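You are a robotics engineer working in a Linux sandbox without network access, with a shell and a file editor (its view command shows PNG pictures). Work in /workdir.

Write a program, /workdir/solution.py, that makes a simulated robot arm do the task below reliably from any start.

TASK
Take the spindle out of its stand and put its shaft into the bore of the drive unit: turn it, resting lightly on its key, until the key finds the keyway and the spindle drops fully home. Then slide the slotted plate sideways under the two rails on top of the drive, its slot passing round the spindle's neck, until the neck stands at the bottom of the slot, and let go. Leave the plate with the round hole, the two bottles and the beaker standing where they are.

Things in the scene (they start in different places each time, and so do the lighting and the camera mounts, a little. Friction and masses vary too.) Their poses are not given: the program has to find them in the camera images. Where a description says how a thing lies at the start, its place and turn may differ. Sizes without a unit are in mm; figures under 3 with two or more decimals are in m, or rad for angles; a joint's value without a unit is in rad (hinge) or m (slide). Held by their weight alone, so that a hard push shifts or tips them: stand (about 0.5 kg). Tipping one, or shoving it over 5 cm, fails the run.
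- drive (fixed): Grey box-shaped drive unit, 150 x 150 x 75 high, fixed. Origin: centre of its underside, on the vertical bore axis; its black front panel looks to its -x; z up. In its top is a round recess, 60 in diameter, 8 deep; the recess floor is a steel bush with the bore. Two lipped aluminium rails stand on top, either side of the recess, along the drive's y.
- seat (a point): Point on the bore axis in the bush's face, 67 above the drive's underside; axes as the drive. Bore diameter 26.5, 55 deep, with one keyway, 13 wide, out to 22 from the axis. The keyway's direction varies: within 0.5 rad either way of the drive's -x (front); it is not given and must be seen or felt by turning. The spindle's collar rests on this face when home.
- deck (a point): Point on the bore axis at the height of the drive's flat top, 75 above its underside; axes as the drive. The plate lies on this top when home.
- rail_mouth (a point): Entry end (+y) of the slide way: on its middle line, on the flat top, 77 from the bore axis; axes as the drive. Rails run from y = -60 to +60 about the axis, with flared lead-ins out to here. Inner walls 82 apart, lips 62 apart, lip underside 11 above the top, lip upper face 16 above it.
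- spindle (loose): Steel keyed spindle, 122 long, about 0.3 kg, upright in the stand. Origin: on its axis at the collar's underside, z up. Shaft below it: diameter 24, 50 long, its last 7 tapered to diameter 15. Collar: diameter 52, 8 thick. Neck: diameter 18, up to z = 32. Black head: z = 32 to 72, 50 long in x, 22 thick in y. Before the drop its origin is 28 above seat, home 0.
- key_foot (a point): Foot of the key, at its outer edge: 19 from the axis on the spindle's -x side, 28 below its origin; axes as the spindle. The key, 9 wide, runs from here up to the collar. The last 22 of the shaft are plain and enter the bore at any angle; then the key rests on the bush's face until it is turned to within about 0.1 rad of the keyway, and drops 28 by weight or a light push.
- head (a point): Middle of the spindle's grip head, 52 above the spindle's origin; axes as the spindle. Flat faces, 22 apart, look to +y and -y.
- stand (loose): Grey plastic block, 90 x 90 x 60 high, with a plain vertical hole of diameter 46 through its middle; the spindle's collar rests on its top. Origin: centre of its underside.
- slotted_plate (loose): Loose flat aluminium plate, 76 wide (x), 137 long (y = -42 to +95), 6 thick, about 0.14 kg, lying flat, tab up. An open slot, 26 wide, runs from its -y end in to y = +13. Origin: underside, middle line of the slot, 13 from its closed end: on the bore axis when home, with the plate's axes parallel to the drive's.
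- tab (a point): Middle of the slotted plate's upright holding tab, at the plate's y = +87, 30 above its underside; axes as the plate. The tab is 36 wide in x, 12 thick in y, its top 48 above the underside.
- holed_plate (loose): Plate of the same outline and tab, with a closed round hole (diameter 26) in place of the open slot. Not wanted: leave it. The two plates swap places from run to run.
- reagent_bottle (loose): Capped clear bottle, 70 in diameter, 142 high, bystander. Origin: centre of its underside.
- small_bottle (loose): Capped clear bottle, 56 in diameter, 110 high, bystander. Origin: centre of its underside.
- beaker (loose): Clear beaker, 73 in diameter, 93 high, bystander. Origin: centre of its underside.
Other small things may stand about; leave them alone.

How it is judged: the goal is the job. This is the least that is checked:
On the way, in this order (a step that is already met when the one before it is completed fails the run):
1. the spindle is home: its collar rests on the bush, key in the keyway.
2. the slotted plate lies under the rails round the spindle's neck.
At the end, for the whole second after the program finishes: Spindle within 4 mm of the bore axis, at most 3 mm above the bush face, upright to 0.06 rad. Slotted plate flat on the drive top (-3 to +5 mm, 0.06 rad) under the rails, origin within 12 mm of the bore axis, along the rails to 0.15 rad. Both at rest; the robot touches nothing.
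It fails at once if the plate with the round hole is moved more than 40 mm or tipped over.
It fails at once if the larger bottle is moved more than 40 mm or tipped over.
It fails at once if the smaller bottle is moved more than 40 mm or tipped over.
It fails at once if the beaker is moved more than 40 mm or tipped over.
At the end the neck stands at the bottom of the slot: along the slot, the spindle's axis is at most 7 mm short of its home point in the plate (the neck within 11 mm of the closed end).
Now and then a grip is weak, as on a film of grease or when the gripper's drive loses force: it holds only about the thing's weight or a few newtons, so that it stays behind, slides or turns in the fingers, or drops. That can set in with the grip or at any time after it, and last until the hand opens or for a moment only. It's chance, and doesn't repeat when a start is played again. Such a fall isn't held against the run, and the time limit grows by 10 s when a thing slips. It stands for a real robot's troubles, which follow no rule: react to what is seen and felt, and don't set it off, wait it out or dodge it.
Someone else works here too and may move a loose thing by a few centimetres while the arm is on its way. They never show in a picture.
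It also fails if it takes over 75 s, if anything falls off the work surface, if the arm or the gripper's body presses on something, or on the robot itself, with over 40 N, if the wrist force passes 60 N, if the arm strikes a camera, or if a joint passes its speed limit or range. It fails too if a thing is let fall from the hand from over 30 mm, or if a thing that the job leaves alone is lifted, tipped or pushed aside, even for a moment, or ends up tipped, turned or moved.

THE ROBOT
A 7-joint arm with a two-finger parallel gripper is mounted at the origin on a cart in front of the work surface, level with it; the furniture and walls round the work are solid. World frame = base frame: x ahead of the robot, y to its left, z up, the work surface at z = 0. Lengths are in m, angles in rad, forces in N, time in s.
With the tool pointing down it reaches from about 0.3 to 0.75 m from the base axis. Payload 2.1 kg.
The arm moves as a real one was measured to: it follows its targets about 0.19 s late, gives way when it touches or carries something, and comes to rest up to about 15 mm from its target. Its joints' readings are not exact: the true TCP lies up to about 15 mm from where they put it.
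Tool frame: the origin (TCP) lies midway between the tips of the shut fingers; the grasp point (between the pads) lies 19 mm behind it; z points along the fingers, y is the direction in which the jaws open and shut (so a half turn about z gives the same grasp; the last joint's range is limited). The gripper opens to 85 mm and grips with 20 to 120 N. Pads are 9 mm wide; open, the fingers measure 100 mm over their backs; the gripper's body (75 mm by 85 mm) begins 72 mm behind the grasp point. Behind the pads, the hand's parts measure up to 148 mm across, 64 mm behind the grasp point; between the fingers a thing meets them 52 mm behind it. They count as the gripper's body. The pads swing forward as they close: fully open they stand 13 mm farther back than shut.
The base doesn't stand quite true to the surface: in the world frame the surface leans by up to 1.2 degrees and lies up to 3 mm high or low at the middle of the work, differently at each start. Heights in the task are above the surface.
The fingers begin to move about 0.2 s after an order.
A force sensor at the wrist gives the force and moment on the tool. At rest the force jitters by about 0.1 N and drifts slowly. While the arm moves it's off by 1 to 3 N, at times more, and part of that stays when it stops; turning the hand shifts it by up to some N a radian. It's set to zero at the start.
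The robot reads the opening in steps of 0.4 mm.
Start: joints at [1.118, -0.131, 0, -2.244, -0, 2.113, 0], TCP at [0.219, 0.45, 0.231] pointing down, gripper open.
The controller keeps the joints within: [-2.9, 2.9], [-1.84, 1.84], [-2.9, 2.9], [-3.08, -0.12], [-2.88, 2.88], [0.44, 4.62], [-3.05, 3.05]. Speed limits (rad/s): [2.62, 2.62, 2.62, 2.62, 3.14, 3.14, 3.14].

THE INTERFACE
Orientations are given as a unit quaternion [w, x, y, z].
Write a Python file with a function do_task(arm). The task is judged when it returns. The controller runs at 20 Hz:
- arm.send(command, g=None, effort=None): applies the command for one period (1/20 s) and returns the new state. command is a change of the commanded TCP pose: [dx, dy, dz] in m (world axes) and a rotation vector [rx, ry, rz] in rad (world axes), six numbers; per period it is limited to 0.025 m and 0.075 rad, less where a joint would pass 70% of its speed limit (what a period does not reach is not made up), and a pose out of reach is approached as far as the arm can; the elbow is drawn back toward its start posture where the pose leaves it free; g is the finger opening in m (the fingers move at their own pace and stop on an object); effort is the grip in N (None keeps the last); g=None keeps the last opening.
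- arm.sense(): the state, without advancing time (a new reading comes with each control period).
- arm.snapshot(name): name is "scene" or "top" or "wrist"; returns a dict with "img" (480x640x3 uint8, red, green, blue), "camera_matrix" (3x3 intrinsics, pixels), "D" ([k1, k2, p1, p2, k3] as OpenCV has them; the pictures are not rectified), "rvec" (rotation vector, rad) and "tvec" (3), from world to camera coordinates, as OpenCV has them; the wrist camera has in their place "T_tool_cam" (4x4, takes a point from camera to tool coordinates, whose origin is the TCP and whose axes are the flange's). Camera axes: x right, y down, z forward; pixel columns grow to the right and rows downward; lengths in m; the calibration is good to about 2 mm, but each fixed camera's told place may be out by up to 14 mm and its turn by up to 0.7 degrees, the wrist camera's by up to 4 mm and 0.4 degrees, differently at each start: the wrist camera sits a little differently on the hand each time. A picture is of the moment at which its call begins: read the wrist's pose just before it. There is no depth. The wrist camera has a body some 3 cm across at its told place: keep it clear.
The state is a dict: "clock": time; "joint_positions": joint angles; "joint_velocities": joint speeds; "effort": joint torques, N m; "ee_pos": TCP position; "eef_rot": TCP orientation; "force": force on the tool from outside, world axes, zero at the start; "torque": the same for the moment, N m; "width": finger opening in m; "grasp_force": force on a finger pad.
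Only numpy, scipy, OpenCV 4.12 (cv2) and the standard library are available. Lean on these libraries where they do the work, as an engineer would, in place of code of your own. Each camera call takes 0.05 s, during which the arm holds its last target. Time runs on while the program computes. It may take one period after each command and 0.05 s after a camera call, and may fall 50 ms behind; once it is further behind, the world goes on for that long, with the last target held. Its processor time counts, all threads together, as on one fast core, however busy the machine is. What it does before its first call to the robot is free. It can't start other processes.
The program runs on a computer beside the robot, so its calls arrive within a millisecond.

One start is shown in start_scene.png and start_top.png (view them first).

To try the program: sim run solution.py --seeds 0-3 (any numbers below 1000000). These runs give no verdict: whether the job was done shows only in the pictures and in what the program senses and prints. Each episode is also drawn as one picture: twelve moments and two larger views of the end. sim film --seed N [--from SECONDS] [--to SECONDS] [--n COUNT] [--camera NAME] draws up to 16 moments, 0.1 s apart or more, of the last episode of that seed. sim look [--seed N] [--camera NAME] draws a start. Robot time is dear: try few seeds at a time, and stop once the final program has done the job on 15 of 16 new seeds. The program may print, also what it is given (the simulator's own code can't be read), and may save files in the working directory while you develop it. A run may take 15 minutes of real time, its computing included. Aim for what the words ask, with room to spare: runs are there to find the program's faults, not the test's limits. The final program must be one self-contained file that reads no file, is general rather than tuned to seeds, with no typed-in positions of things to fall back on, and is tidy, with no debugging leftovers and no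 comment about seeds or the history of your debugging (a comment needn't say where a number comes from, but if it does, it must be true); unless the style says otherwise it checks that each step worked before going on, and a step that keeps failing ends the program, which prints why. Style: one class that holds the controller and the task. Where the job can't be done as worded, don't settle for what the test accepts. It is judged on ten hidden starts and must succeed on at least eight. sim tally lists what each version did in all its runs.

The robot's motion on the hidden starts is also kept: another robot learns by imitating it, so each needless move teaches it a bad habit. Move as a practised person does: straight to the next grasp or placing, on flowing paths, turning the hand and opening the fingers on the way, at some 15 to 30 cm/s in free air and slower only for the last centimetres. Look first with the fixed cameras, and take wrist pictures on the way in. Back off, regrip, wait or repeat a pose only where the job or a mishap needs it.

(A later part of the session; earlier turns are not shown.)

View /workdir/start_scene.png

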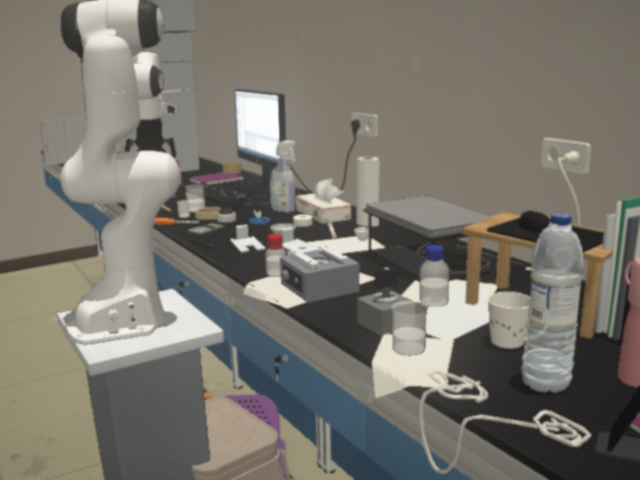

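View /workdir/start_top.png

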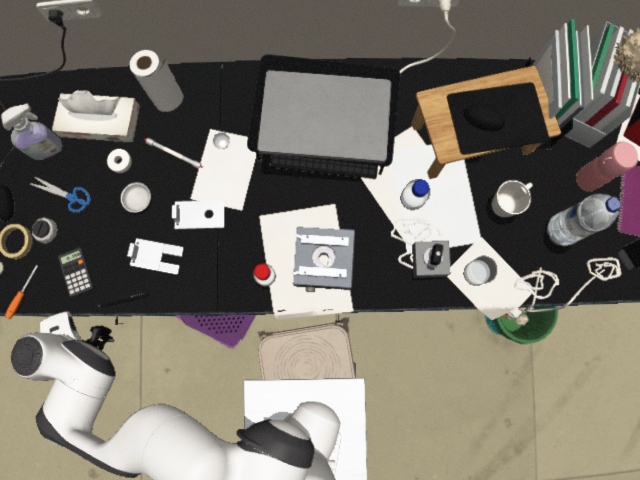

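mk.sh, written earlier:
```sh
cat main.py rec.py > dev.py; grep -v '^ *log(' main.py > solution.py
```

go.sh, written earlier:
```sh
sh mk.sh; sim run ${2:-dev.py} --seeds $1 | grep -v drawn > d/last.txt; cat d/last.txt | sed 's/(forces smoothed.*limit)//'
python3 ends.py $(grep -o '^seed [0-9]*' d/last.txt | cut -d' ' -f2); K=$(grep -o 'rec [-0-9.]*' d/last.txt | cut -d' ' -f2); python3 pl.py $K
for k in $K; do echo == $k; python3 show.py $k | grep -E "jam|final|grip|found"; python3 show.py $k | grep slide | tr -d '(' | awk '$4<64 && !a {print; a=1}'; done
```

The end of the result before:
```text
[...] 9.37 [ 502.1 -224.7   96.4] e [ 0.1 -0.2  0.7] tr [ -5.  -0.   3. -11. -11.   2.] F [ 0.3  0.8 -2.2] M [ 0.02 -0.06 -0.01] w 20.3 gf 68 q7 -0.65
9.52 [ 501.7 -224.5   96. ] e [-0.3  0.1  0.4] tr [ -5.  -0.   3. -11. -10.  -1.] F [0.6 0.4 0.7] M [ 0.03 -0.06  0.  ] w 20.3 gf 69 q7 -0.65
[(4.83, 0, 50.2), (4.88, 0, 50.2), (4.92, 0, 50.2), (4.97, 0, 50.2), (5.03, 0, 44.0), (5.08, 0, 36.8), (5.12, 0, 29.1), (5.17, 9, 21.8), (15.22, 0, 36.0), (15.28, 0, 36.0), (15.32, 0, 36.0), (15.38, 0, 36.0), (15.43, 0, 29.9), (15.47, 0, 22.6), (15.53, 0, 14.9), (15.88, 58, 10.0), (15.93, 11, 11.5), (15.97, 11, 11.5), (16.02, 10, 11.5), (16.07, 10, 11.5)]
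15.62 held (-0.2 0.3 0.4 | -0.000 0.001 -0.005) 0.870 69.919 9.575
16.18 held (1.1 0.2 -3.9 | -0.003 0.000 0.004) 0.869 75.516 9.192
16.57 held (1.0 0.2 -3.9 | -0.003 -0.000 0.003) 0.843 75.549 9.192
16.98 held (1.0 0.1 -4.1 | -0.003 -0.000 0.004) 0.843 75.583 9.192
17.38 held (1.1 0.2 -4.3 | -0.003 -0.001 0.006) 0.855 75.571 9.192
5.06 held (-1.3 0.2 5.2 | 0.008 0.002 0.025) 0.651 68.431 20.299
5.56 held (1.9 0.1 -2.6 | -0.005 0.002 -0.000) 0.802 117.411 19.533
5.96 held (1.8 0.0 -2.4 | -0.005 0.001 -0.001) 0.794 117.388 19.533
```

```bash
cd /workdir && cat -n main.py | sed -n 1,430p
```

```bash
cd /workdir && cat -n main.py | sed -n '431,900p'; cat go.sh mk.sh inj.py rec.py
```

```text
     1	"""Fit the keyed spindle into the drive, then lock it with the slotted plate.
     2	
     3	Things are found by matching edge models: roughly in the top picture, then exactly in wrist pictures taken on the way.
     4	Motion is a sum of overlapping smooth sub-movements, so a new sighting bends the path without stopping the arm.
     5	"""
     6	from dataclasses import dataclass
     7	
     8	import cv2
     9	import numpy as np
    10	from scipy.ndimage import gaussian_filter1d
    11	from scipy.spatial.transform import Rotation
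    12	
    13	cv2.setNumThreads(1)
    14	
    15	MM = 1e-3
    16	UP = np.array([0.0, 0.0, 1.0])
    17	PERIOD, LAG = 0.05, 0.19
    18	SPEED, TURN_SPEED = 0.30, 1.4
    19	WRIST_RANGE = 3.0  # yaw of the hand either side of the arm's heading
    20	GRIP, FIRM_GRIP = 70.0, 120.0
    21	TRIES = 4
    22	
    23	# Feedback on the tool pose: three numbers for the position, three for the turn.
    24	TRIM_LIMIT = np.repeat([0.015, 0.05], 3)
    25	TRIM_RATE = np.repeat([3.8, 3.0], 3)
    26	TRIM_SHARE = np.repeat([0.4, 0.5], 3)
    27	TOUCH = np.array([2.5, 2.5, 2.5, 0.7, 0.7, 0.2])  # force and moment that mean contact
    28	
    29	BENCH, BENCH_REACH = np.array([0.54, 0.0]), np.array([0.21, 0.48])  # middle and half size of the surface in reach
    30	SEAT, DECK, RAIL_TOP, STAND_TOP = 0.067, 0.075, 0.091, 0.060  # heights above the surface
    31	KEY_HEIGHT, SHAFT_LENGTH = 0.028, 0.050
    32	KEYWAY_ANGLES = np.linspace(-0.6, 0.6, 61)
    33	PLATE_TIP, PLATE_MIDDLE, PLATE_TAB = np.array([(0, -0.042, 0), (0, 0.0265, 0), (0, 0.087, 0)])
    34	RUN_IN = 0.14  # where the plate's straight run begins, short of home
    35	
    36	# How far a fitted pose may stray from the expected one: shifts and turns in the thing's own axes.
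    37	LEVEL_SLACK = (0.02, 0.02, 1e-4, 1e-4, 1e-4, 0.2)
    38	LYING_SLACK = (0.02, 0.02, 0.005, 0.004, 0.004, 0.2)
    39	FIXED_SLACK = (0.003, 0.003, 0.0005, 0.001, 0.001, 0.002)
    40	HELD_SLACK = (0.01, 0.01, 0.003, 0.003, 0.005, 0.02)
    41	FREE_SLACK = (0.02, 0.02, 0.02, 0.05, 0.05, 0.2)
    42	EDGE_FLOOR = 12.0  # colour step below which an edge counts for little
    43	
    44	
    45	# ---------------------------------------------------------------- poses (4x4) and timing
    46	
    47	def pose(position=(0, 0, 0), rotvec=(0, 0, 0)):
    48	    T = np.eye(4)
    49	    T[:3, :3] = cv2.Rodrigues(np.array(rotvec, float))[0]
    50	    T[:3, 3] = position
    51	    return T
    52	
    53	
    54	def turned(angle, position=(0, 0, 0)):
    55	    return pose(position, (0, 0, angle))
    56	
    57	
    58	def raised(height):
    59	    return pose((0, 0, height))
    60	
    61	
    62	inv, norm = np.linalg.inv, np.linalg.norm
    63	DOWN = pose(rotvec=(np.pi, 0, 0))
    64	
    65	
    66	def apply(T, points):
    67	    return np.asarray(points) @ T[:3, :3].T + T[:3, 3]
    68	
    69	
    70	def yaw_of(T):
    71	    return np.arctan2(T[1, 0], T[0, 0])
    72	
    73	
    74	def heading(T):
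    75	    return np.arctan2(T[1, 3], T[0, 3])
    76	
    77	
    78	def wrap(angle):
    79	    return (angle + np.pi) % (2 * np.pi) - np.pi
    80	
    81	
    82	def minus(A, B):
    83	    """Shift and turn (six numbers, world axes) that take pose B to pose A."""
    84	    return np.r_[A[:3, 3] - B[:3, 3], Rotation.from_matrix(A[:3, :3] @ B[:3, :3].T).as_rotvec()]
    85	
    86	
    87	def plus(T, step):
    88	    moved = pose(T[:3, 3] + step[:3], step[3:])
    89	    moved[:3, :3] = moved[:3, :3] @ T[:3, :3]
    90	    return moved
    91	
    92	
    93	def coordinates(T, yaw_near):
    94	    """A tool pose as x, y, z, two lean angles and a yaw that lies within half a turn of yaw_near."""
    95	    axis = np.cross(-UP, T[:3, 2])
    96	    lean = axis * np.arccos(np.clip(-T[2, 2], -1, 1)) / max(norm(axis), 1e-9)
    97	    return np.r_[T[:3, 3], lean[:2], yaw_near + wrap(yaw_of(pose(rotvec=-lean) @ T) - yaw_near)]
    98	
    99	
   100	def reachable(T, yaw_near):
   101	    """The coordinates of a tool pose, with the yaw kept within the wrist's range."""
   102	    c = coordinates(T, yaw_near)
   103	    return np.r_[c[:5], np.clip(c[5], heading(T) - WRIST_RANGE, heading(T) + WRIST_RANGE)]
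   104	
   105	
   106	def tool_pose(c):
   107	    return pose(c[:3], (c[3], c[4], 0)) @ turned(c[5]) @ DOWN
   108	
   109	
   110	def progress(t, duration):
   111	    """0 to 1: speeds up and slows down along half cosines, and cruises between them."""
   112	    ramp = min(0.6, duration / 2)
   113	
   114	    def run(u):
   115	        u = np.maximum(u, 0)
   116	        return np.where(u < ramp, (u - ramp / np.pi * np.sin(np.pi * u / ramp)) / 2, u - ramp / 2)
   117	
   118	    return np.clip((run(t) - run(t - duration + ramp)) / (duration - ramp), 0, 1)
   119	
   120	
   121	def time_for(change):
   122	    """A comfortable duration for a change of the tool's coordinates."""
   123	    cruise = max(norm(change[:3]) / SPEED, norm(change[3:]) / TURN_SPEED)
   124	    return max(0.3, cruise + 0.6 if cruise > 0.6 else 2 * np.sqrt(0.6 * cruise))
   125	
   126	
   127	def vertical(height):
   128	    return np.r_[0, 0, height, 0, 0, 0]
   129	
   130	
   131	# ---------------------------------------------------------------- models (sizes in mm)
   132	# An edge sample is a row: point, tangent, and the normals of the two faces that meet there.
   133	
   134	def line(a, b, face=UP, other=None, step=4.0):
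   135	    a, b = np.array(a, float), np.array(b, float)
   136	    n = max(2, round(norm(b - a) / step))
   137	    points = a + np.outer((np.arange(n) + 0.5) / n, b - a)
   138	    rest = np.r_[(b - a) / norm(b - a), face, face if other is None else other]
   139	    return np.c_[points * MM, np.tile(rest, (n, 1))]
   140	
   141	
   142	def outline(corners, z, step=4.0, underside=False):
   143	    """Upper (or lower) rim of an upright prism; corners run anticlockwise."""
   144	    rows = []
   145	    for a, b in zip(corners, corners[1:] + corners[:1]):
   146	        side = np.array([b[1] - a[1], a[0] - b[0], 0.0])
   147	        rows.append(line((*a, z), (*b, z), side / norm(side) if underside else UP, step=step))
   148	    return np.vstack(rows)
   149	
   150	
   151	def rectangle(x0, x1, y0, y1):
   152	    return [(x0, y0), (x1, y0), (x1, y1), (x0, y1)]
   153	
   154	
   155	def circle(x, y, z, radius, n, span=np.pi):
   156	    a = ((np.arange(n) + 0.5) / n * 2 - 1) * span
   157	    c, s, o = np.cos(a), np.sin(a), np.zeros(n)
   158	    return np.c_[np.c_[x + radius * c, y + radius * s, z + o] * MM, -s, c, o, np.tile(np.r_[UP, UP], (n, 1))]
   159	
   160	
   161	def box_edges(low, high, step):
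   162	    """The twelve edges of a box."""
   163	    rows, ends, axes = [], np.array([low, high], float), np.eye(3)
   164	    for k in range(3):
   165	        i, j = (k + 1) % 3, (k + 2) % 3
   166	        for u, v in np.ndindex(2, 2):
   167	            a, b = ends.copy()
   168	            a[i] = b[i] = ends[u, i]
   169	            a[j] = b[j] = ends[v, j]
   170	            rows.append(line(a, b, (2 * u - 1) * axes[i], (2 * v - 1) * axes[j], step))
   171	    return np.vstack(rows)
   172	
   173	
   174	def blocked(eye, points, boxes):
   175	    """Which points are hidden from the eye by one of the axis-parallel boxes."""
   176	    t = (boxes[:, :, None, :] - eye) / (points - eye + 1e-12)
   177	    enter, leave = t.min(1).max(-1), t.max(1).min(-1)
   178	    return ((enter < leave) & (enter < 0.99) & (leave > 0)).any(0)
   179	
   180	
   181	def lattice(boxes, step):
   182	    """Points that fill the boxes."""
   183	    grids = [np.meshgrid(*[np.linspace(a, b, int(np.ceil((b - a) / step)) + 1) for a, b in box.T]) for box in boxes]
   184	    return np.vstack([np.stack(grid, -1).reshape(-1, 3) for grid in grids])
   185	
   186	
   187	class Shape:
   188	    """Edges of a thing: sharp ones, ones that show only as silhouette, and the boxes that hide them."""
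   189	
   190	    def __init__(self, sharp, boxes=(), silhouette=()):
   191	        self.edges = np.vstack([*sharp, *silhouette])
   192	        self.sharp = np.arange(len(self.edges)) < sum(map(len, sharp))
   193	        self.boxes = np.reshape(boxes, (-1, 2, 3)) * MM
   194	
   195	    def visible(self, T, eye):
   196	        """World points and tangents of the edges that face the eye when the thing is at T."""
   197	        eye = apply(inv(T), eye)
   198	        points, tangents, face, other = np.split(self.edges, 4, axis=1)
   199	        a, b = ((eye - points) * face).sum(1) > 0, ((eye - points) * other).sum(1) > 0
   200	        keep = np.where(self.sharp, a | b, a ^ b) & ~blocked(eye, points, self.boxes)
   201	        return apply(T, points[keep]), tangents[keep] @ T[:3, :3].T
   202	
   203	
   204	def plate_shape(corners, mark):
   205	    screws = [circle(x, 87, 6.5, 3.8, 8) for x in (-26, 26)]
   206	    tab = box_edges((-17.6, 81.4, 6), (17.6, 92.6, 47.6), 8)
   207	    return Shape([outline(corners, 6), outline(corners, 0, 8, underside=True), mark, *screws, tab],
   208	                 [(-17, 82, 6), (17, 92, 47)])
   209	
   210	
   211	def finger_edges(side):
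   212	    """Pad and tip of a fully open finger; z runs back from the TCP."""
   213	    runs = [((-4.5, 43, 19.3), (-4.5, 43, 61.3), 3), ((4.5, 42, 18.3), (4.5, 42, 61.3), 3),
   214	            ((-4.5, 42, 18.3), (4.5, 42, 18.3), 1.5), ((-4.5, 43, 61.3), (4.5, 43, 61.3), 1.5),
   215	            ((-4.5, 42, 19.3), (-4.5, 48, 19.3), 1.5), ((-4.5, 48, 20.3), (-4.5, 48, 28.3), 1.5)]
   216	    return np.vstack([line(np.multiply(a, (1, side, 1)), np.multiply(b, (1, side, 1)), step=s) for a, b, s in runs])
   217	
   218	
   219	def hand_boxes(width):
   220	    """The fingers and their links as boxes in the tool frame."""
   221	    w, back = width / 2 / MM, 13 * (width / 0.085) ** 2
   222	    half = [[(-6, w, -60), (6, w + 8, 1 - back)], [(-8, w, -70), (8, w + 16, -22 - back)],
   223	            [(-12, w, -110), (12, w + 16, -50)], [(-12, w, -110), (12, w + 34, -59)],
   224	            [(-12, w, -110), (12, min(w + 48, 74), -72)], [(-12, w, -110), (12, 74, -83)]]
   225	    return np.array(half + [[(a[0], -b[1], a[2]), (b[0], -a[1], b[2])] for a, b in half]) * MM
   226	
   227	
   228	PALM = np.array([[(-38, -43, -100), (38, 43, -91)]]) * MM
   229	FINGERS = Shape([finger_edges(1), finger_edges(-1)])
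   230	DRIVE = Shape(
   231	    [outline(rectangle(-75, 75, -75, 75), 75, 5), circle(0, 0, 75, 30, 36), circle(0, 0, 67, 13.25, 16, 2.1),
   232	     outline(rectangle(31, 51, -60, 60), 91, 5), outline(rectangle(-51, -31, -60, 60), 91, 5),
   233	     outline([(43, 62), (48.3, 61), (53.3, 75), (48, 76.8)], 86, 3),
   234	     outline([(-43, 62), (-48, 76.8), (-53.3, 75), (-48.3, 61)], 86, 3),
   235	     *[circle(x, y, 92, 3.6, 8) for x in (-46, 46) for y in (-45, 45)],
   236	     *[line((x, y, 0), (x, y, 75), (0, np.sign(y), 0), step=8) for x in (-75, 75) for y in (-75, 75)]],
   237	    [[(31, -60, 86), (51, 60, 90.5)], [(-51, -60, 86), (-31, 60, 90.5)]])
   238	KEYWAY = np.vstack([line((-12, 6.5, 67), (-22, 6.5, 67), step=1), line((-12, -6.5, 67), (-22, -6.5, 67), step=1),
   239	                    line((-22, -6, 67), (-22, 6, 67), step=2)])
   240	SPINDLE = Shape([circle(0, 0, 8, 26, 48), circle(0, 0, 72.5, 5, 16)],
   241	                [[(-24, -10.5, 32), (24, 10.5, 71.5)], [(-8, -8, 8), (8, 8, 32)]],
   242	                [box_edges((-24.2, -10.2, 33), (24.2, 10.2, 71), 3)])
   243	STAND = Shape([outline(rectangle(-45, 45, -45, 45), 60)], [(-25, -11, 92), (25, 11, 132)])
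   244	SLOTTED = plate_shape([(-38, -42), (-13, -42), (-13, 13), (13, 13), (13, -42), (38, -42), (38, 95), (-38, 95)],
   245	                      line((-38, 13, 6), (38, 13, 6), step=8))
   246	HOLED = plate_shape(rectangle(-38, 38, -42, 95), circle(0, 0, 6, 13, 20))
   247	SPINDLE_SOLID = np.array([[(-12, -12, -50), (12, 12, 0)], [(-26, -26, 0), (26, 26, 8)]]) * MM
   248	PLATE_SOLID = np.array([[(-38, -42, 0), (38, 95, 6)]]) * MM
   249	
   250	
   251	@dataclass
   252	class Part:
   253	    """A thing to be handled: its models, its leading point, its handle (thickness, top) and where it last lay."""
   254	    name: str
   255	    shape: Shape
   256	    solid: np.ndarray
   257	    tip: np.ndarray
   258	    thickness: float
   259	    top: float
   260	    T: np.ndarray
   261	
   262	
   263	@dataclass
   264	class Obstacle:
   265	    """An upright block with a rounded rectangle for its footprint."""
   266	    T: np.ndarray
   267	    half: tuple
   268	    radius: float
   269	    height: float
   270	
   271	    def distance(self, points):
   272	        return norm(np.maximum(np.abs(apply(inv(self.T), points)[..., :2]) - self.half, 0), axis=-1) - self.radius
   273	
   274	    def depth(self, points):
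   275	        """How far the points lie below the top."""
   276	        return self.T[2, 3] + self.height - points[..., 2]
   277	
   278	
   279	def clearance(points, obstacles):
   280	    """The smallest sideways gap between the points and the obstacles that reach up to them."""
   281	    return min(np.where(o.depth(points) > -0.003, o.distance(points), 1.0).min() for o in obstacles)
   282	
   283	
   284	# ---------------------------------------------------------------- pictures
   285	
   286	class View:
   287	    """One picture with its camera's pose, and the solids (pose, boxes) that block part of it."""
   288	
   289	    def __init__(self, shot, tool=None, blockers=()):
   290	        self.K, self.D = shot["camera_matrix"], shot["D"]
   291	        self.to_camera = pose(shot["tvec"], shot["rvec"]) if tool is None else inv(tool @ shot["T_tool_cam"])
   292	        self.eye = inv(self.to_camera)[:3, 3]
   293	        self.blockers = list(blockers)
   294	        self.image = cv2.GaussianBlur(shot["img"].astype(np.float32), (5, 5), 0.7)
   295	
   296	    def project(self, points):
   297	        """Pixels of world points, and their derivatives by the points."""
   298	        pixels, jac = cv2.projectPoints(apply(self.to_camera, points), np.zeros(3), np.zeros(3), self.K, self.D)
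   299	        return pixels[:, 0], jac[:, 3:6].reshape(-1, 2, 3) @ self.to_camera[:3, :3]
   300	
   301	    def clear(self, points):
   302	        """Which world points are inside the picture and not blocked."""
   303	        local = apply(self.to_camera, points)
   304	        pixels = (local @ self.K.T)[:, :2] / np.maximum(local[:, 2:], 1e-6)
   305	        keep = (np.abs(pixels - (320, 240)) < (326, 240)).all(1)
   306	        for T, boxes in self.blockers:
   307	            keep &= ~blocked(apply(inv(T), self.eye), apply(inv(T), points), boxes)
   308	        return keep
   309	
   310	    def edges(self, shape, T):
   311	        points, tangents = shape.visible(T, self.eye)
   312	        keep = self.clear(points)
   313	        return points[keep], tangents[keep]
   314	
   315	    def coverage(self, shape, T):
   316	        """The share of a thing's edges that is in view."""
   317	        return self.clear(shape.visible(T, self.eye)[0]).mean()
   318	
   319	    def contrast(self, points, tangents, offsets):
   320	        """Edge strength across each sample at the given pixel offsets, and the offset's derivative by the point."""
   321	        pixels, jac = self.project(points)
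   322	        along = np.einsum("nij,nj->ni", jac, tangents)
   323	        along /= norm(along, axis=1, keepdims=True) + 1e-9
   324	        across = along[:, ::-1] * (1, -1)
   325	        grid = pixels[:, None] + np.r_[offsets[0] - 1, offsets, offsets[-1] + 1][None, :, None] * across[:, None]
   326	        profile = sum(cv2.remap(self.image, (grid + k * along[:, None]).astype(np.float32), None, cv2.INTER_LINEAR,
   327	                                borderMode=cv2.BORDER_REPLICATE) for k in (-1.5, 0, 1.5)) / 3
   328	        return norm(profile[:, 2:] - profile[:, :-2], axis=2), np.einsum("ni,nij->nj", across, jac)
   329	
   330	    def edge_quality(self, points, tangents):
   331	        """0 to 1 for each sample: how clearly an edge of the picture lies on it and runs its way."""
   332	        across = self.contrast(points, tangents, [0.0])[0][:, 0]
   333	        along = self.contrast(points, np.cross(tangents, points - self.eye), [0.0])[0][:, 0]
   334	        return across ** 2 / (across ** 2 + 9 * along ** 2 + (0.7 * EDGE_FLOOR) ** 2)
   335	
   336	    def agreement(self, shape, T):
   337	        points, tangents = self.edges(shape, T)
   338	        return self.edge_quality(points, tangents).mean() if len(points) >= 20 else 0.0
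   339	
   340	    def plan(self, corner, size, cell):
   341	        """The picture mapped on to a level plane: columns run along x and rows along y from the corner."""
   342	        to_ray = self.to_camera[:3] @ np.c_[(cell, 0, 0, 0), (0, cell, 0, 0), (*corner, 1)]
   343	        maps = cv2.initUndistortRectifyMap(self.K, self.D, inv(to_ray), np.eye(3), tuple(size), cv2.CV_32FC1)
   344	        return cv2.remap(self.image, *maps, cv2.INTER_LINEAR, borderMode=cv2.BORDER_REPLICATE)
   345	
   346	    def search(self, shape, guess, reach, turns, cell, count=1):
   347	        """Matches (score, pose) of edge directions over level shifts of +-reach and turns of a guess, best first."""
   348	        level = apply(guess, shape.edges[:, :3])[:, 2].mean()
   349	
   350	        def flatten(points):
   351	            return (self.eye + (points - self.eye) * (level - self.eye[2]) / (points[:, 2:] - self.eye[2]))[:, :2]
   352	
   353	        poses = [plus(guess, np.r_[0, 0, 0, 0, 0, turn]) for turn in turns]
   354	        edges = [shape.visible(T, self.eye) if np.max(reach) > 0.06 else self.edges(shape, T) for T in poses]
   355	        flats = [flatten(points) for points, _ in edges]
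   356	        if min(map(len, flats)) == 0:
   357	            return [(0.0, guess)]
   358	        low, high = np.vstack(flats).min(0) - cell, np.vstack(flats).max(0) + cell
   359	        size = np.ceil((high - low) / cell).astype(int) + 1
   360	        pad = np.round(np.broadcast_to(reach, 2) / cell).astype(int)
   361	        plan = self.plan(np.r_[low - pad * cell, level], size + 2 * pad, cell)
   362	        gx, gy = cv2.Sobel(plan, -1, 1, 0, scale=0.25), cv2.Sobel(plan, -1, 0, 1, scale=0.25)
   363	        field = np.dstack([(gx * gx - gy * gy).sum(2), 2 * (gx * gy).sum(2)])  # doubled angle: polarity is ignored
   364	        field /= norm(field, axis=2, keepdims=True) + EDGE_FLOOR ** 2
   365	        found = []
   366	        for T, (points, tangents), flat in zip(poses, edges, flats):
   367	            run = flatten(points + MM * tangents) - flat
   368	            angle = 2 * np.arctan2(run[:, 1], run[:, 0])
   369	            column, row = np.round((flat - low) / cell).astype(int).T
   370	            template = np.zeros((size[1], size[0], 2), np.float32)
   371	            np.add.at(template, (row, column), -np.c_[np.cos(angle), np.sin(angle)] / len(angle))
   372	            scores = cv2.matchTemplate(field, template, cv2.TM_CCORR)
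   373	            for _ in range(count):
   374	                _, score, _, at = cv2.minMaxLoc(scores)
   375	                found.append((score, plus(T, np.r_[(at - pad) * cell, 0, 0, 0, 0])))
   376	                cv2.circle(scores, at, round(0.02 / cell), -1, -1)
   377	        return sorted(found, key=lambda match: -match[0])
   378	
   379	    def search_heights(self, shape, guess, heights, reach, turns, cell):
   380	        return best(self.search(shape, raised(h) @ guess, reach, turns, cell)[0] for h in heights)[1]
   381	
   382	    def fit(self, shape, T, slack, prior=None, spreads=(6, 4, 3, 2, 1.5, 1)):
   383	        """Pull the shape's edges from pose T on to the picture's. Returns the share that matches, and the pose."""
   384	        prior = T if prior is None else prior
   385	        points, tangents = self.edges(shape, T)
   386	        if len(points) < 20:
   387	            return 0.0, T
   388	        points, tangents = apply(inv(T), points), tangents @ T[:3, :3]
   389	        stiffness = np.kron(np.eye(2), prior[:3, :3].T) / np.array(slack)[:, None]
   390	        offsets, rows = np.arange(-9.0, 10.0), np.arange(len(points))
   391	        for spread in spreads:
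   392	            world = apply(T, points)
   393	            strength, shift = self.contrast(world, tangents @ T[:3, :3].T, offsets)
   394	            left, middle, right = strength[:, :-2], strength[:, 1:-1], strength[:, 2:]
   395	            peaks = (middle >= left) & (middle > right) & (middle > 0.5 * EDGE_FLOOR)
   396	            merit = peaks * middle / (middle + 2 * EDGE_FLOOR) / (1 + (offsets[1:-1] / spread) ** 2) ** 2
   397	            k = merit.argmax(1)
   398	            a, b, c = left[rows, k], middle[rows, k], right[rows, k]
   399	            miss = offsets[k + 1] + np.clip(0.5 * (c - a) / np.maximum(2 * b - a - c, 1e-6), -0.5, 0.5)
   400	            weight = np.sqrt(merit[rows, k])
   401	            A = np.c_[shift, np.cross(world - T[:3, 3], shift)] * weight[:, None]
   402	            T = plus(T, np.linalg.lstsq(np.r_[A, stiffness], np.r_[miss * weight, stiffness @ minus(prior, T)])[0])
   403	        return np.mean(peaks[rows, k] & (np.abs(miss) < 1.3)), T
   404	
   405	    def candidates(self, shape, guess, reach, turns, cell, keep, slack=LEVEL_SLACK, spreads=(2, 1.5, 1, 1)):
   406	        """Several distinct places where a thing may be, as (agreement, pose)."""
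   407	        places = []
   408	        for _, T in self.search(shape, guess, reach, turns, cell, count=3):
   409	            if len(places) == keep:
   410	                break
   411	            if all(norm(minus(T, other) * (1, 1, 1, 0, 0, 0.06)) > 0.025 for other in places):
   412	                places.append(T)
   413	        places = [self.fit(shape, T, slack, spreads=spreads)[1] for T in places]
   414	        return [(self.agreement(shape, T), T) for T in places]
   415	
   416	
   417	def best(matches):
   418	    return max(matches, key=lambda match: match[0])
   419	
   420	
   421	def apart(A, B):
   422	    """Whether two plate poses are too far apart to be one and the same thing."""
   423	    return norm(apply(A, PLATE_MIDDLE) - apply(B, PLATE_MIDDLE)) > 0.07
   424	
   425	
   426	# ---------------------------------------------------------------- controller and task
   427	
   428	class Failure(Exception):
   429	    """The job cannot go on."""
   430
```

```text
   431	
   432	class Setback(Exception):
   433	    """A step went wrong and is worth another try."""
   434	
   435	
   436	class Robot:
   437	    """Motion control, perception and the task."""
   438	
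   439	    def __init__(self, arm):
   440	        self.arm, self.state = arm, arm.sense()
   441	        self.clock = self.looked = self.state["clock"]
   442	        self.time = 0.0  # runs only while commands are sent
   443	        self.command = self.tool
   444	        self.goal = coordinates(self.tool, heading(self.tool))
   445	        self.moves = []  # the sub-movements on the way to the goal: (start, duration, change)
   446	        self.sent = [self.goal] * 4  # the last planned poses, newest first
   447	        self.expected = [self.goal] * 2  # where an arm with the usual lag would be, newest first
   448	        self.trim = np.zeros(6)  # what the command needs beyond the planned pose
   449	        self.careful = False  # contact is expected
   450	        self.opening, self.effort = self.state["width"], GRIP
   451	        self.wrenches, self.tare = [np.zeros(6)], np.zeros(6)
   452	
   453	        self.mount = np.eye(4)  # correction of the wrist camera's place, in the tool frame
   454	        self.drive = self.stand = self.other_plate = self.spindle = self.plate = None
   455	        self.bottles = []  # (pose in the drive's frame, radius, height)
   456	        self.drive_seen = self.spindle_home = False
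   457	        self.keyway_votes = np.zeros((2, len(KEYWAY_ANGLES)))  # for each angle: matching samples, samples seen
   458	        self.part = None  # the thing in the hand,
   459	        self.held = self.gripped = None  # and its pose in the tool frame: now, and when the grip was last sound
   460	        self.slipped = False
   461	
   462	    # ------------------------------------------------------------ motion
   463	
   464	    @property
   465	    def tool(self):
   466	        return pose(self.state["ee_pos"], Rotation.from_quat(self.state["eef_rot"], scalar_first=True).as_rotvec())
   467	
   468	    @property
   469	    def remaining(self):
   470	        """Time until the arm has followed all its sub-movements."""
   471	        return max((start + duration + LAG - self.time for start, duration, _ in self.moves), default=0.0)
   472	
   473	    def felt(self, frame=np.eye(4)):
   474	        """Force and moment since the last zeroing, in a frame's axes."""
   475	        return (self.wrenches[-1] - self.tare).reshape(2, 3) @ frame[:3, :3]
   476	
   477	    def zero_force(self):
   478	        self.tare = np.mean(self.wrenches, axis=0)
   479	
   480	    def add(self, change, duration=None, delay=0.0):
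   481	        self.moves.append((self.time + delay, duration or time_for(change), change))
   482	        self.goal = self.goal + change
   483	
   484	    def aim(self, T, duration=0.0):
   485	        """Bend the running motion so that it ends at tool pose T."""
   486	        change = reachable(T, self.goal[5]) - self.goal
   487	        self.add(change, max(duration, time_for(change)))
   488	
   489	    def steer(self, T, axes=(0, 1, 2, 3, 4, 5)):
   490	        """Draw the goal's given coordinates towards tool pose T, for guiding the hand period by period."""
   491	        self.goal = self.goal + 0.6 * np.isin(range(6), axes) * (reachable(T, self.goal[5]) - self.goal)
   492	
   493	    def halt(self, axes=(0, 1, 2, 3, 4, 5)):
   494	        """End the motion in the given coordinates where the arm is now."""
   495	        mask = np.isin(range(6), axes)
   496	        here = coordinates(self.tool, self.goal[5])
   497	        self.goal = np.where(mask, here, self.goal)
   498	        self.sent, self.expected = ([np.where(mask, here, c) for c in past] for past in (self.sent, self.expected))
   499	        self.moves = [(start, duration, change * ~mask) for start, duration, change in self.moves if not mask.all()]
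   500	
   501	    def step(self):
   502	        """One control period: follow the plan and trim away the arm's sag and friction, but never against a contact."""
   503	        for _ in range(min(10, round((self.state["clock"] - self.clock) / PERIOD))):
   504	            now = 1.3 * self.expected[0] - 0.5 * self.expected[1] + 0.07 * self.sent[2] + 0.13 * self.sent[3]
   505	            self.sent, self.expected = self.sent[:1] + self.sent[:3], [now, self.expected[0]]
   506	        self.clock = self.state["clock"]
   507	        self.time += PERIOD
   508	        self.moves = [move for move in self.moves if move[0] + move[1] + LAG > self.time]
   509	        self.sent[0] = self.goal - sum((1 - progress(self.time - start, span)) * c for start, span, c in self.moves)
   510	
   511	        tip = pose(apply(self.held, self.part.tip)) if self.part else np.eye(4)
   512	        error = np.clip(minus(tool_pose(self.expected[0]) @ tip, self.tool @ tip), -TRIM_LIMIT, TRIM_LIMIT)
   513	        speed = (self.expected[0] - self.expected[1]) / PERIOD
   514	        level = 1 / (1 + (norm(speed[:2]) / 0.11) ** 4 + (speed[5] / 0.6) ** 4)
   515	        upright = 1 / (1 + (speed[2] / 0.08) ** 4)
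   516	        slow = np.r_[level, level, upright, 1, 1, 1]  # errors in fast motion say little about the place where it ends
   517	        free = ~(self.careful & (np.abs(self.felt()).ravel() > TOUCH))
   518	        self.trim += free * slow * PERIOD * TRIM_RATE * error
   519	        self.trim[:2] *= 1 - 2 * PERIOD * (1 - level)
   520	        self.trim = np.clip(self.trim, -TRIM_LIMIT, TRIM_LIMIT)
   521	
   522	        change = minus(plus(tool_pose(self.sent[0]), self.trim + TRIM_SHARE * error), self.command)
   523	        change[:3] /= max(1, norm(change[:3]) / 0.02)
   524	        change[3:] /= max(1, norm(change[3:]) / 0.074)
   525	        self.command = plus(self.command, change)
   526	        self.state = self.arm.send(change, self.opening, self.effort)
   527	        self.wrenches = self.wrenches[-3:] + [np.r_[self.state["force"], self.state["torque"]]]
   528	
   529	    def advance(self):
   530	        """A step, with a check that nothing was hit or lost."""
   531	        self.step()
   532	        if min(norm((wrench - self.tare)[:3]) for wrench in self.wrenches[-2:]) > 18:
   533	            self.halt()
   534	            raise Setback("the hand met too much force")
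   535	        if self.part and self.state["width"] < self.part.thickness - 0.006:
   536	            name, self.part = self.part.name, None
   537	            self.brake()
   538	            raise Setback(f"the {name} has slid out of the fingers")
   539	
   540	    def brake(self):
   541	        """Drop the plan and come smoothly to rest."""
   542	        speed = (self.expected[0] - self.expected[1]) / PERIOD
   543	        self.goal, self.moves = self.sent[0], []
   544	        for _ in range(4):
   545	            speed = 0.5 * speed
   546	            self.goal = self.goal + PERIOD * speed
   547	            self.step()
   548	
   549	    def run(self, early=0.0):
   550	        while self.remaining > early:
   551	            self.advance()
   552	
   553	    def obstacles(self):
   554	        found = [Obstacle(self.drive, (0.075, 0.075), 0, DECK), Obstacle(self.drive, (0.053, 0.077), 0, RAIL_TOP),
   555	                 Obstacle(self.stand, (0, 0), 0.064, STAND_TOP),
   556	                 Obstacle(self.other_plate @ pose(PLATE_MIDDLE), (0.038, 0.069), 0, 0.006),
   557	                 Obstacle(self.other_plate @ pose(PLATE_TAB), (0.018, 0.006), 0, 0.048), *self.bottle_obstacles()]
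   558	        if self.spindle_home:
   559	            found.append(Obstacle(self.spindle.T, (0.025, 0.011), 0, self.spindle.top))
   560	        return found
   561	
   562	    def bottle_obstacles(self):
   563	        return [Obstacle(self.drive @ T, (0, 0), r, h) for T, radius, height in self.bottles
   564	                for r, h in ((radius, height - 0.02), (0.02, height))]
   565	
   566	    def travel(self, T):
   567	        """Plan one flowing move to tool pose T: up, across and down, overlapped as far as the obstacles allow."""
   568	        start, end = self.goal, reachable(T, heading(T))
   569	        across = (end - start) * (1, 1, 0, 1, 1, 1)
   570	        duration = time_for(across)
   571	        body = lattice(hand_boxes(self.state["width"]), 0.03)
   572	        if self.part:
   573	            body = np.r_[body, apply(self.held, lattice(self.part.solid, 0.02))]
   574	        times = np.linspace(0, duration, 30)
   575	        swept = np.array([apply(tool_pose(start + u * across), body) for u in progress(times, duration)])
   576	        under_way = np.minimum(*[np.abs(swept - swept[k]).max((1, 2)) for k in (0, -1)]) > 0.003
   577	        times, swept = times[under_way], swept[under_way]
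   578	        depths = [np.where(o.distance(swept) < 0.018, o.depth(swept), -1.0).max(1) for o in self.obstacles()]
   579	        if self.part:
   580	            depths.append(self.drive[2, 3] - swept[..., 2].min(1))
   581	        floor = start[2] + np.max(depths, axis=0) + 0.018
   582	
   583	        height = max(start[2], end[2], *floor)
   584	        if height > max(start[2], end[2]):
   585	            height += 0.01  # room to round the corners
   586	        rise, fall = vertical(height - start[2]), vertical(end[2] - height)
   587	        up = time_for(rise)
   588	        wait_across = next(d for d in np.arange(0, up + 0.1, PERIOD)
   589	                           if (start[2] + rise[2] * progress(times + d, up) >= floor - 1e-6).all())
   590	        earliest = max(0.3 * duration, duration - 2.0, up - wait_across - 0.2 if rise.any() else 0)
   591	        for wait_down in np.arange(earliest, earliest + duration + 0.1, PERIOD):
   592	            down = max(time_for(fall), duration + 0.25 - wait_down)
   593	            if (height + fall[2] * progress(times - wait_down, down) >= floor - 1e-6).all():
   594	                break
   595	        self.add(rise, up)
   596	        self.add(across, duration, wait_across)
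   597	        if fall.any():
   598	            self.add(fall, down, wait_across + wait_down)
   599	
   600	    # ------------------------------------------------------------ perception
   601	
   602	    def calibrate(self):
   603	        """Find where the wrist camera really sits from how it sees the open fingers."""
   604	        view = View(self.arm.snapshot("wrist"), DOWN)
   605	        guess = view.search_heights(FINGERS, np.eye(4), np.linspace(-0.0045, 0.0045, 4), 0.007, [0.0], 0.0005)
   606	        share, T = view.fit(FINGERS, guess, (0.01, 0.01, 0.01, 1e-4, 1e-4, 0.004), spreads=(4, 3, 2, 1.5, 1))
   607	        if share > 0.6:
   608	            self.mount = DOWN @ inv(T) @ DOWN
   609	        log("mount", self.mount, share)
   610	
   611	    def survey(self):
   612	        """Find everything in the picture from above."""
   613	        top = View(self.arm.snapshot("top"))
   614	
   615	        def candidates(shape, turns, keep):
   616	            return top.candidates(shape, pose((*BENCH, 0)), BENCH_REACH, turns, 0.004, keep)
   617	
   618	        score, self.drive = best(candidates(DRIVE, np.arange(-1.5, 1.55, 0.1), 2))
   619	        if score < 0.5:
   620	            raise Failure("the drive is not in the top picture")
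   621	
   622	        stands = []
   623	        for score, stand in candidates(STAND, np.arange(-0.8, 0.8, 0.13), 4):
   624	            on_top = pose((*stand[:2, 3], STAND_TOP))
   625	            (agreement, T), = top.candidates(SPINDLE, on_top, 0.012, np.arange(-1.5, 1.6, 0.15), 0.002, 1)
   626	            stands.append((score + agreement, stand, T))
   627	        score, self.stand, T = best(stands)
   628	        if score < 1.05:
   629	            raise Failure("the spindle and its stand are not in the top picture")
   630	        self.spindle = Part("spindle", SPINDLE, SPINDLE_SOLID, -SHAFT_LENGTH * UP, 0.022, 0.072, T)
   631	
   632	        slotted, holed = ([m for m in candidates(shape, np.arange(-np.pi, np.pi, 0.11), n) if apart(m[1], self.drive)]
   633	                          for shape, n in ((SLOTTED, 12), (HOLED, 6)))
   634	        pairs = [(a + b, A, B) for a, A in slotted for b, B in holed if apart(A, B)]
   635	        if not pairs:
   636	            raise Failure("the two plates are not in the top picture")
   637	        _, T, self.other_plate = best(pairs)
   638	        self.plate = Part("plate", SLOTTED, PLATE_SOLID, PLATE_TIP, 0.012, 0.048, T)
   639	
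   640	        corner, cell = BENCH - BENCH_REACH, 0.002
   641	        for channel, radius, height in ((0, 0.028, 0.110), (2, 0.035, 0.142)):  # the red cap and the blue cap
   642	            plan = top.plan(np.r_[corner, height - 0.004], np.round(2 * BENCH_REACH / cell).astype(int), cell)
   643	            tint = cv2.blur(plan[..., channel] - np.delete(plan, channel, 2).max(2), (3, 3))
   644	            count, _, stats, centres = cv2.connectedComponentsWithStats(np.uint8(tint > max(25, 0.5 * tint.max())))
   645	            if count < 2:
   646	                raise Failure("a bottle is not in the top picture")
   647	            centre = corner + cell * centres[1 + stats[1:, cv2.CC_STAT_AREA].argmax()]
   648	            self.bottles.append((inv(self.drive) @ pose((*centre, 0)), radius, height))
   649	
   650	    def due(self, interval):
   651	        """Whether the last wrist picture is that old."""
   652	        return self.state["clock"] - self.looked > interval - 1e-3
   653	
   654	    def wrist_view(self):
   655	        self.state = self.arm.sense()
   656	        self.looked, tool = self.state["clock"], self.tool
   657	        blockers = [(tool, hand_boxes(self.state["width"])), (self.drive, DRIVE.boxes)]
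   658	        if self.spindle_home:
   659	            blockers.append((self.spindle.T, SPINDLE.boxes))
   660	        return View(self.arm.snapshot("wrist"), tool @ self.mount, blockers)
   661	
   662	    def on_surface(self, T, height=0.0):
   663	        """Pose T laid level with the drive, at a height above the surface."""
   664	        local = inv(self.drive) @ T
   665	        return self.drive @ turned(yaw_of(local), (*local[:2, 3], height))
   666	
   667	    def see_drive(self, view):
   668	        """Refine the drive's pose from a wrist picture, and gather evidence for the keyway's direction."""
   669	        coverage = view.coverage(DRIVE, self.drive)
   670	        share, T = 0.0, self.drive
   671	        if self.drive_seen and coverage > 0.08:
   672	            share, T = view.fit(DRIVE, self.drive, FIXED_SLACK)
   673	            if share < 0.8:
   674	                guess = view.search(DRIVE, self.drive, 0.008, [0.0], 0.001)[0][1]
   675	                share, T = best([(share, T), view.fit(DRIVE, guess, FIXED_SLACK)])
   676	        if share < 0.8 and coverage > 0.45:
   677	            guess = view.search_heights(DRIVE, self.drive, np.linspace(-0.018, 0.018, 5), 0.03, [0.0], 0.002)
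   678	            guess = view.fit(DRIVE, guess, LYING_SLACK)[1]
   679	            share, T = best([(share, T), view.fit(DRIVE, guess, FREE_SLACK, spreads=(8, 8, 6, 6, 4, 3, 2, 1.5, 1))])
   680	        log("drive", T, share, coverage)
   681	        if share < 0.7:
   682	            return
   683	        offset, self.drive = pose(T[:3, 3] - self.drive[:3, 3]), T
   684	        if not self.drive_seen:  # the top camera's error is much the same for everything
   685	            self.drive_seen = True
   686	            self.other_plate = self.on_surface(offset @ self.other_plate)
   687	            self.plate.T = self.on_surface(offset @ self.plate.T)
   688	            if self.part is None:
   689	                self.spindle.T = self.on_surface(offset @ self.spindle.T, STAND_TOP)
   690	        if not self.spindle_home:
   691	            turns = (T[:3, :3] @ Rotation.from_euler("z", KEYWAY_ANGLES).as_matrix()).transpose(0, 2, 1)
   692	            points, tangents = (KEYWAY[:, :3] @ turns + T[:3, 3]).reshape(-1, 3), (KEYWAY[:, 3:6] @ turns).reshape(-1, 3)
   693	            clear = view.clear(points)
   694	            if clear.mean() > 0.3:
   695	                votes = np.array([view.edge_quality(points, tangents) * clear, clear])
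   696	                self.keyway_votes += votes.reshape(2, len(turns), -1).sum(2)
   697	
   698	    def keyway_angle(self):
   699	        matching, seen = gaussian_filter1d(self.keyway_votes, 2)
   700	        return KEYWAY_ANGLES[np.argmax(matching / (seen + 10))] if seen.any() else 0.0
   701	
   702	    def see_part(self, view, part, reach=0.05):
   703	        """Refine the pose of a thing that lies free; it may have been moved since it was last seen."""
   704	        if view.coverage(part.shape, part.T) < 0.4:
   705	            return False
   706	        share, T = view.fit(part.shape, part.T, LYING_SLACK)
   707	        if share < 0.85:
   708	            guess = view.search(part.shape, part.T, reach, np.arange(-0.4, 0.41, 0.08), 0.002)[0][1]
   709	            share, T = best([(share, T), view.fit(part.shape, guess, LYING_SLACK)])
   710	        log(part.name, T, share)
   711	        if share < 0.55:
   712	            return False
   713	        part.T = T
   714	        return True
   715	
   716	    def see_held(self, view):
   717	        """Refine the pose of the thing in the hand, and notice if it has slid or turned there."""
   718	        shape, tool = self.part.shape, self.tool
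   719	        share, T = view.fit(shape, tool @ self.held, HELD_SLACK, tool @ self.gripped)
   720	        if share < 0.6:
   721	            guess = view.search_heights(shape, tool @ self.held, np.arange(-0.032, 0.02, 0.008), 0.012, [0.0], 0.0015)
   722	            share, T = best([(share, T), (lambda s, T: (s - 0.1, T))(*view.fit(shape, guess, FREE_SLACK))])
   723	        log("held", inv(self.gripped) @ inv(tool) @ T, share, self.state["grasp_force"], self.state["width"] * 1e3)
   724	        if share < 0.5:
   725	            return
   726	        self.held = inv(tool) @ T
   727	        slip = minus(self.held, self.gripped)
   728	        if norm(slip[:3]) > 0.005 or norm(slip[3:]) > 0.06:
   729	            self.gripped, self.slipped, self.effort = self.held, True, FIRM_GRIP
   730	
   731	    def look(self):
   732	        """One wrist picture, for the thing in the hand and for the drive."""
   733	        view = self.wrist_view()
   734	        if self.part:
   735	            self.see_held(view)
   736	            view.blockers.append((self.tool @ self.held, np.r_[self.part.solid, self.part.shape.boxes]))
   737	        self.see_drive(view)
   738	
   739	    def held_in(self, frame):
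   740	        return inv(frame) @ self.tool @ self.held
   741	
   742	    def find_again(self, part):
   743	        """Look for a thing that is not in the hand: where it lay, and failing that all round from higher up."""
   744	        if self.see_part(self.wrist_view(), part):
   745	            return
   746	        self.opening = 0.085
   747	        self.add(vertical(max(0.0, 0.23 - self.goal[2])))
   748	        self.run()
   749	        view = self.wrist_view()
   750	        below = turned(yaw_of(part.T), (*self.tool[:2, 3], 0))
   751	        if part is self.spindle:
   752	            heights, turns = (STAND_TOP, SEAT + KEY_HEIGHT), np.arange(-1.5, 1.6, 0.12)
   753	        else:
   754	            heights, turns = (0.0, DECK, RAIL_TOP), np.arange(-np.pi, np.pi, 0.09)
   755	        found = [match for height in heights for match in view.candidates(
   756	            part.shape, self.on_surface(below, height), 0.19, turns, 0.003, 4, FREE_SLACK, (8, 6, 4, 3, 2, 1.5, 1))]
   757	        if part is self.plate:
   758	            found = [(score, T) for score, T in found if score > view.agreement(HOLED, T)]
   759	        score, T = best(found + [(0.0, None)])
   760	        log("found", T, score)
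   761	        if score < 0.55:
   762	            raise Failure(f"the {part.name} is not to be seen upright anywhere below the hand")
   763	        part.T = T
   764	
   765	    # ------------------------------------------------------------ picking up and carrying
   766	
   767	    def pick(self, part, choose_grip):
   768	        """Go to a thing, following it in the wrist pictures, and close the fingers on it.
   769	        choose_grip() gives the tool's pose in the thing's frame and the opening to come with."""
   770	        grip, opening = choose_grip()
   771	        hover = part.top + 0.02 - grip[2, 3]
   772	
   773	        def above():
   774	            return part.T @ raised(hover) @ grip
   775	
   776	        miss = minus(self.tool, part.T @ grip)
   777	        if norm(miss[:2]) < 0.006 and miss[2] < hover:
   778	            hover = max(miss[2], 0.0)
   779	        self.careful = False
   780	        self.travel(above())
   781	        deadline = self.time + self.remaining + 3.5
   782	        sure = descending = False
   783	        while not descending or self.remaining > 0.2:
   784	            self.advance()
   785	            if self.remaining < 1.5:
   786	                self.opening = opening
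   787	            if descending or self.remaining < 1.5 and norm(minus(above(), self.tool)[:2]) < 0.15:
   788	                if self.due(0.35 if sure else 0.2) and (not descending or self.remaining > 0.6):
   789	                    before = above()
   790	                    if self.see_part(self.wrist_view(), part):
   791	                        sure = norm(minus(above(), before)[:2]) < 0.008
   792	                        if descending and not sure:
   793	                            self.halt()
   794	                            raise Setback(f"the {part.name} was moved")
   795	                        if not descending:
   796	                            grip, opening = choose_grip()
   797	                        self.aim(above(), 0.35)
   798	            elif self.due(0.7) and norm((self.drive - self.tool)[:2, 3]) < 0.2 and self.remaining > 1.5:
   799	                self.look()
   800	                self.aim(above(), self.remaining - 0.6)
   801	            room = opening - part.thickness
   802	            if sure and not descending and self.remaining < (0.9 if room > 0.018 else 0.3):
   803	                self.add(np.r_[-hover * part.T[:3, 2], 0, 0, 0], 0.95)
   804	                descending, hover = True, 0.0
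   805	            if self.time > deadline:
   806	                raise Setback(f"the {part.name} is not where it was")
   807	        self.close_on(part, grip)
   808	
   809	    def close_on(self, part, grip):
   810	        self.zero_force()
   811	        self.opening, self.effort, self.careful = 0.0, GRIP, True
   812	        widths = []
   813	        while len(widths) < 7 or (np.ptp(widths[-2:]) > 0.0005 and len(widths) < 30):
   814	            self.advance()
   815	            widths.append(self.state["width"])
   816	        if abs(widths[-1] - part.thickness) > 0.004:
   817	            raise Setback(f"the fingers missed the {part.name}")
   818	        log("griperr", inv(part.T @ grip) @ self.tool)
   819	        error = minus(inv(self.tool) @ part.T @ grip, np.eye(4))
   820	        self.held = self.gripped = plus(np.eye(4), error * (1, 0, 1, 0, 1, 0)) @ inv(grip)  # the jaws square it up
   821	        self.part = part
   822	        self.see_held(self.wrist_view())
   823	        self.gripped, self.slipped, self.careful = self.held, False, False
   824	
   825	    def let_go(self):
   826	        part, self.part = self.part, None
   827	        part.T = self.tool @ self.held
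   828	        self.opening = part.thickness + 0.024
   829	        for _ in range(20):
   830	            self.step()
   831	            if self.state["width"] > part.thickness + 0.003:
   832	                break
   833	        self.careful = False
   834	
   835	    def carry(self, target, tolerance):
   836	        """Bring the held thing towards target(), which is worked out afresh with each picture, until its tip
   837	        comes down over the right place. If it slips as it is lifted, put it back for a new grip."""
   838	        part, start = self.part, self.tool
   839	        self.careful = False
   840	        self.travel(target() @ inv(self.held))
   841	        deadline = self.time + self.remaining + 2.0
   842	        lift_checked = False
   843	        while self.time < deadline:
   844	            self.advance()
   845	            lifted = not lift_checked and self.tool[2, 3] > start[2, 3] + 0.006
   846	            if lifted or (lift_checked or self.remaining < 1) and self.due(0.4):
   847	                lift_checked = True
   848	                self.look()
   849	                if self.slipped and norm((self.tool @ self.held - part.T)[:2, 3]) < 0.015:
   850	                    self.put_back()
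   851	                self.slipped = False
   852	                self.aim(target() @ inv(self.held), self.remaining - LAG - 0.4)
   853	            miss = apply(self.tool @ self.held, part.tip) - apply(target(), part.tip)
   854	            if norm(miss[:2]) < tolerance and miss[2] < 0.015 and abs(minus(self.tool @ self.held, target())[5]) < 0.5:
   855	                self.zero_force()
   856	                self.careful = True
   857	                return
   858	        raise Setback(f"the {part.name} does not line up with the drive")
   859	
   860	    def put_back(self):
   861	        part = self.part
   862	        self.brake()
   863	        self.look()
   864	        self.aim(part.T @ inv(self.held), 0.6)
   865	        self.careful = True
   866	        self.run()
   867	        self.let_go()
   868	        raise Setback(f"the {part.name} slipped in the fingers")
   869	
   870	    @staticmethod
   871	    def give(force):
   872	        """The step by which to yield to a force that is more than a light touch."""
   873	        return 0.0003 * np.sign(force) * np.maximum(np.abs(force) - 2, 0)
   874	
   875	    # ------------------------------------------------------------ the spindle
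   876	
   877	    def fit_spindle(self):
   878	        spindle = self.spindle
   879	
   880	        def over_bore():
   881	            return self.drive @ turned(self.keyway_angle(), (0, 0, SEAT + SHAFT_LENGTH + 0.012))
   882	
   883	        if self.part is None:
   884	            place = (inv(self.drive) @ spindle.T)[:3, 3]
   885	            in_bore = norm(place[:2]) < 0.006
   886	            if not in_bore or place[2] > SEAT + 0.004:
   887	                self.pick(spindle, lambda: (raised(0.033) @ DOWN, 0.05))
   888	            if not in_bore:
   889	                self.stand = spindle.T @ raised(-STAND_TOP)
   890	        if self.part:
   891	            place = self.held_in(self.drive)[:3, 3]
   892	            if norm(place[:2]) > 0.006 or place[2] > SEAT + 0.04:
   893	                self.carry(over_bore, 0.008)
   894	            log("keyway", self.keyway_angle(), (self.keyway_votes[0]/(self.keyway_votes[1]+10))[::3], self.keyway_votes[1, ::10])
   895	            self.insert()
   896	            self.let_go()
   897	        self.spindle_home = True
   898	
   899	    def insert(self):
   900	        """Lower the shaft into the bore, turning the key to the keyway as it was seen, until the collar is seated.
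sh mk.sh; sim run ${2:-dev.py} --seeds $1 | grep -v drawn > d/last.txt; cat d/last.txt | sed 's/(forces smoothed.*limit)//'
python3 ends.py $(grep -o '^seed [0-9]*' d/last.txt | cut -d' ' -f2); K=$(grep -o 'rec [-0-9.]*' d/last.txt | cut -d' ' -f2); python3 pl.py $K
for k in $K; do echo == $k; python3 show.py $k | grep -E "jam|final|grip|found"; python3 show.py $k | grep slide | tr -d '(' | awk '$4<64 && !a {print; a=1}'; done
cat main.py rec.py > dev.py; grep -v '^ *log(' main.py > solution.py

_PLAN={'-0.0396':('plate',.07,.5,.04),'-0.0423':('spindle',-.001,.9,.0235),'-0.0177':('spindle',.095,.5,.04),'-0.0137':('plate',-.001,.9,.0135),
       '-0.0439':('spindle',.06,.10,.0222),'-0.0127':('key',0,0,0)}
_send=_Arm.send;_st={}
def _s(s,c,g=None,e=None):
    b=_R[0];name,h,dur,w=_PLAN['%.4f'%_P[1][2]['tvec'][0]];t=_cur[0]['clock']
    if name=='key': b.keyway_votes[0]=np.exp(-(KEYWAY_ANGLES-.3)**2*100)*1e4;b.keyway_votes[1]=1e4
    if b.part and b.part.name==name and 't' not in _st:
        _st.setdefault('z',_cur[0]['ee_pos'][2])
        if _cur[0]['ee_pos'][2]-_st['z']>h: _st['t']=t;print('inject',t)
    if 't' in _st and t<_st['t']+dur-.01: g=max(g,w)
    return _send(s,c,g,e)
_Arm.send=_s

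import pickle as _pk, os as _os, traceback as _tb
_L=[];_S=[];_P=[];_cur=[None]
def log(*a): _L.append((_cur[0]['clock'] if _cur[0] else 0,)+tuple(np.copy(x) if isinstance(x,np.ndarray) else x for x in a))
class _Arm:
    def __init__(s,a): s.a=a
    def sense(s): _cur[0]=s.a.sense(); return _cur[0]
    def send(s,c,g=None,e=None):
        r=s.a.send(c,g,e); _cur[0]=r; b=_R[0]; _S.append((r,np.array(c),g,1.3*b.expected[0]-.5*b.expected[1]+.07*b.sent[2]+.13*b.sent[3],b.trim.copy())); return r
    def snapshot(s,n):
        r=s.a.snapshot(n); b=_R[0]
        _P.append((n,_cur[0],r,b.drive,b.held if b.part else None,b.part.name if b.part else None,b.spindle and b.spindle.T,b.plate and b.plate.T,b.mount)); return r
_R=[None]
_init=Robot.__init__
def _i(self,arm): _R[0]=self; _init(self,arm)
Robot.__init__=_i
_do=do_task
def do_task(arm):
    try: _do(_Arm(arm))
    except Exception: print(_tb.format_exc())
    key='%.4f'%_P[1][2]['tvec'][0]
    _pk.dump((_L,_S,_P),open('/workdir/d/r%s.pkl'%key,'wb')); print('rec',key,'t=%.1f'%_cur[0]['clock'])
```

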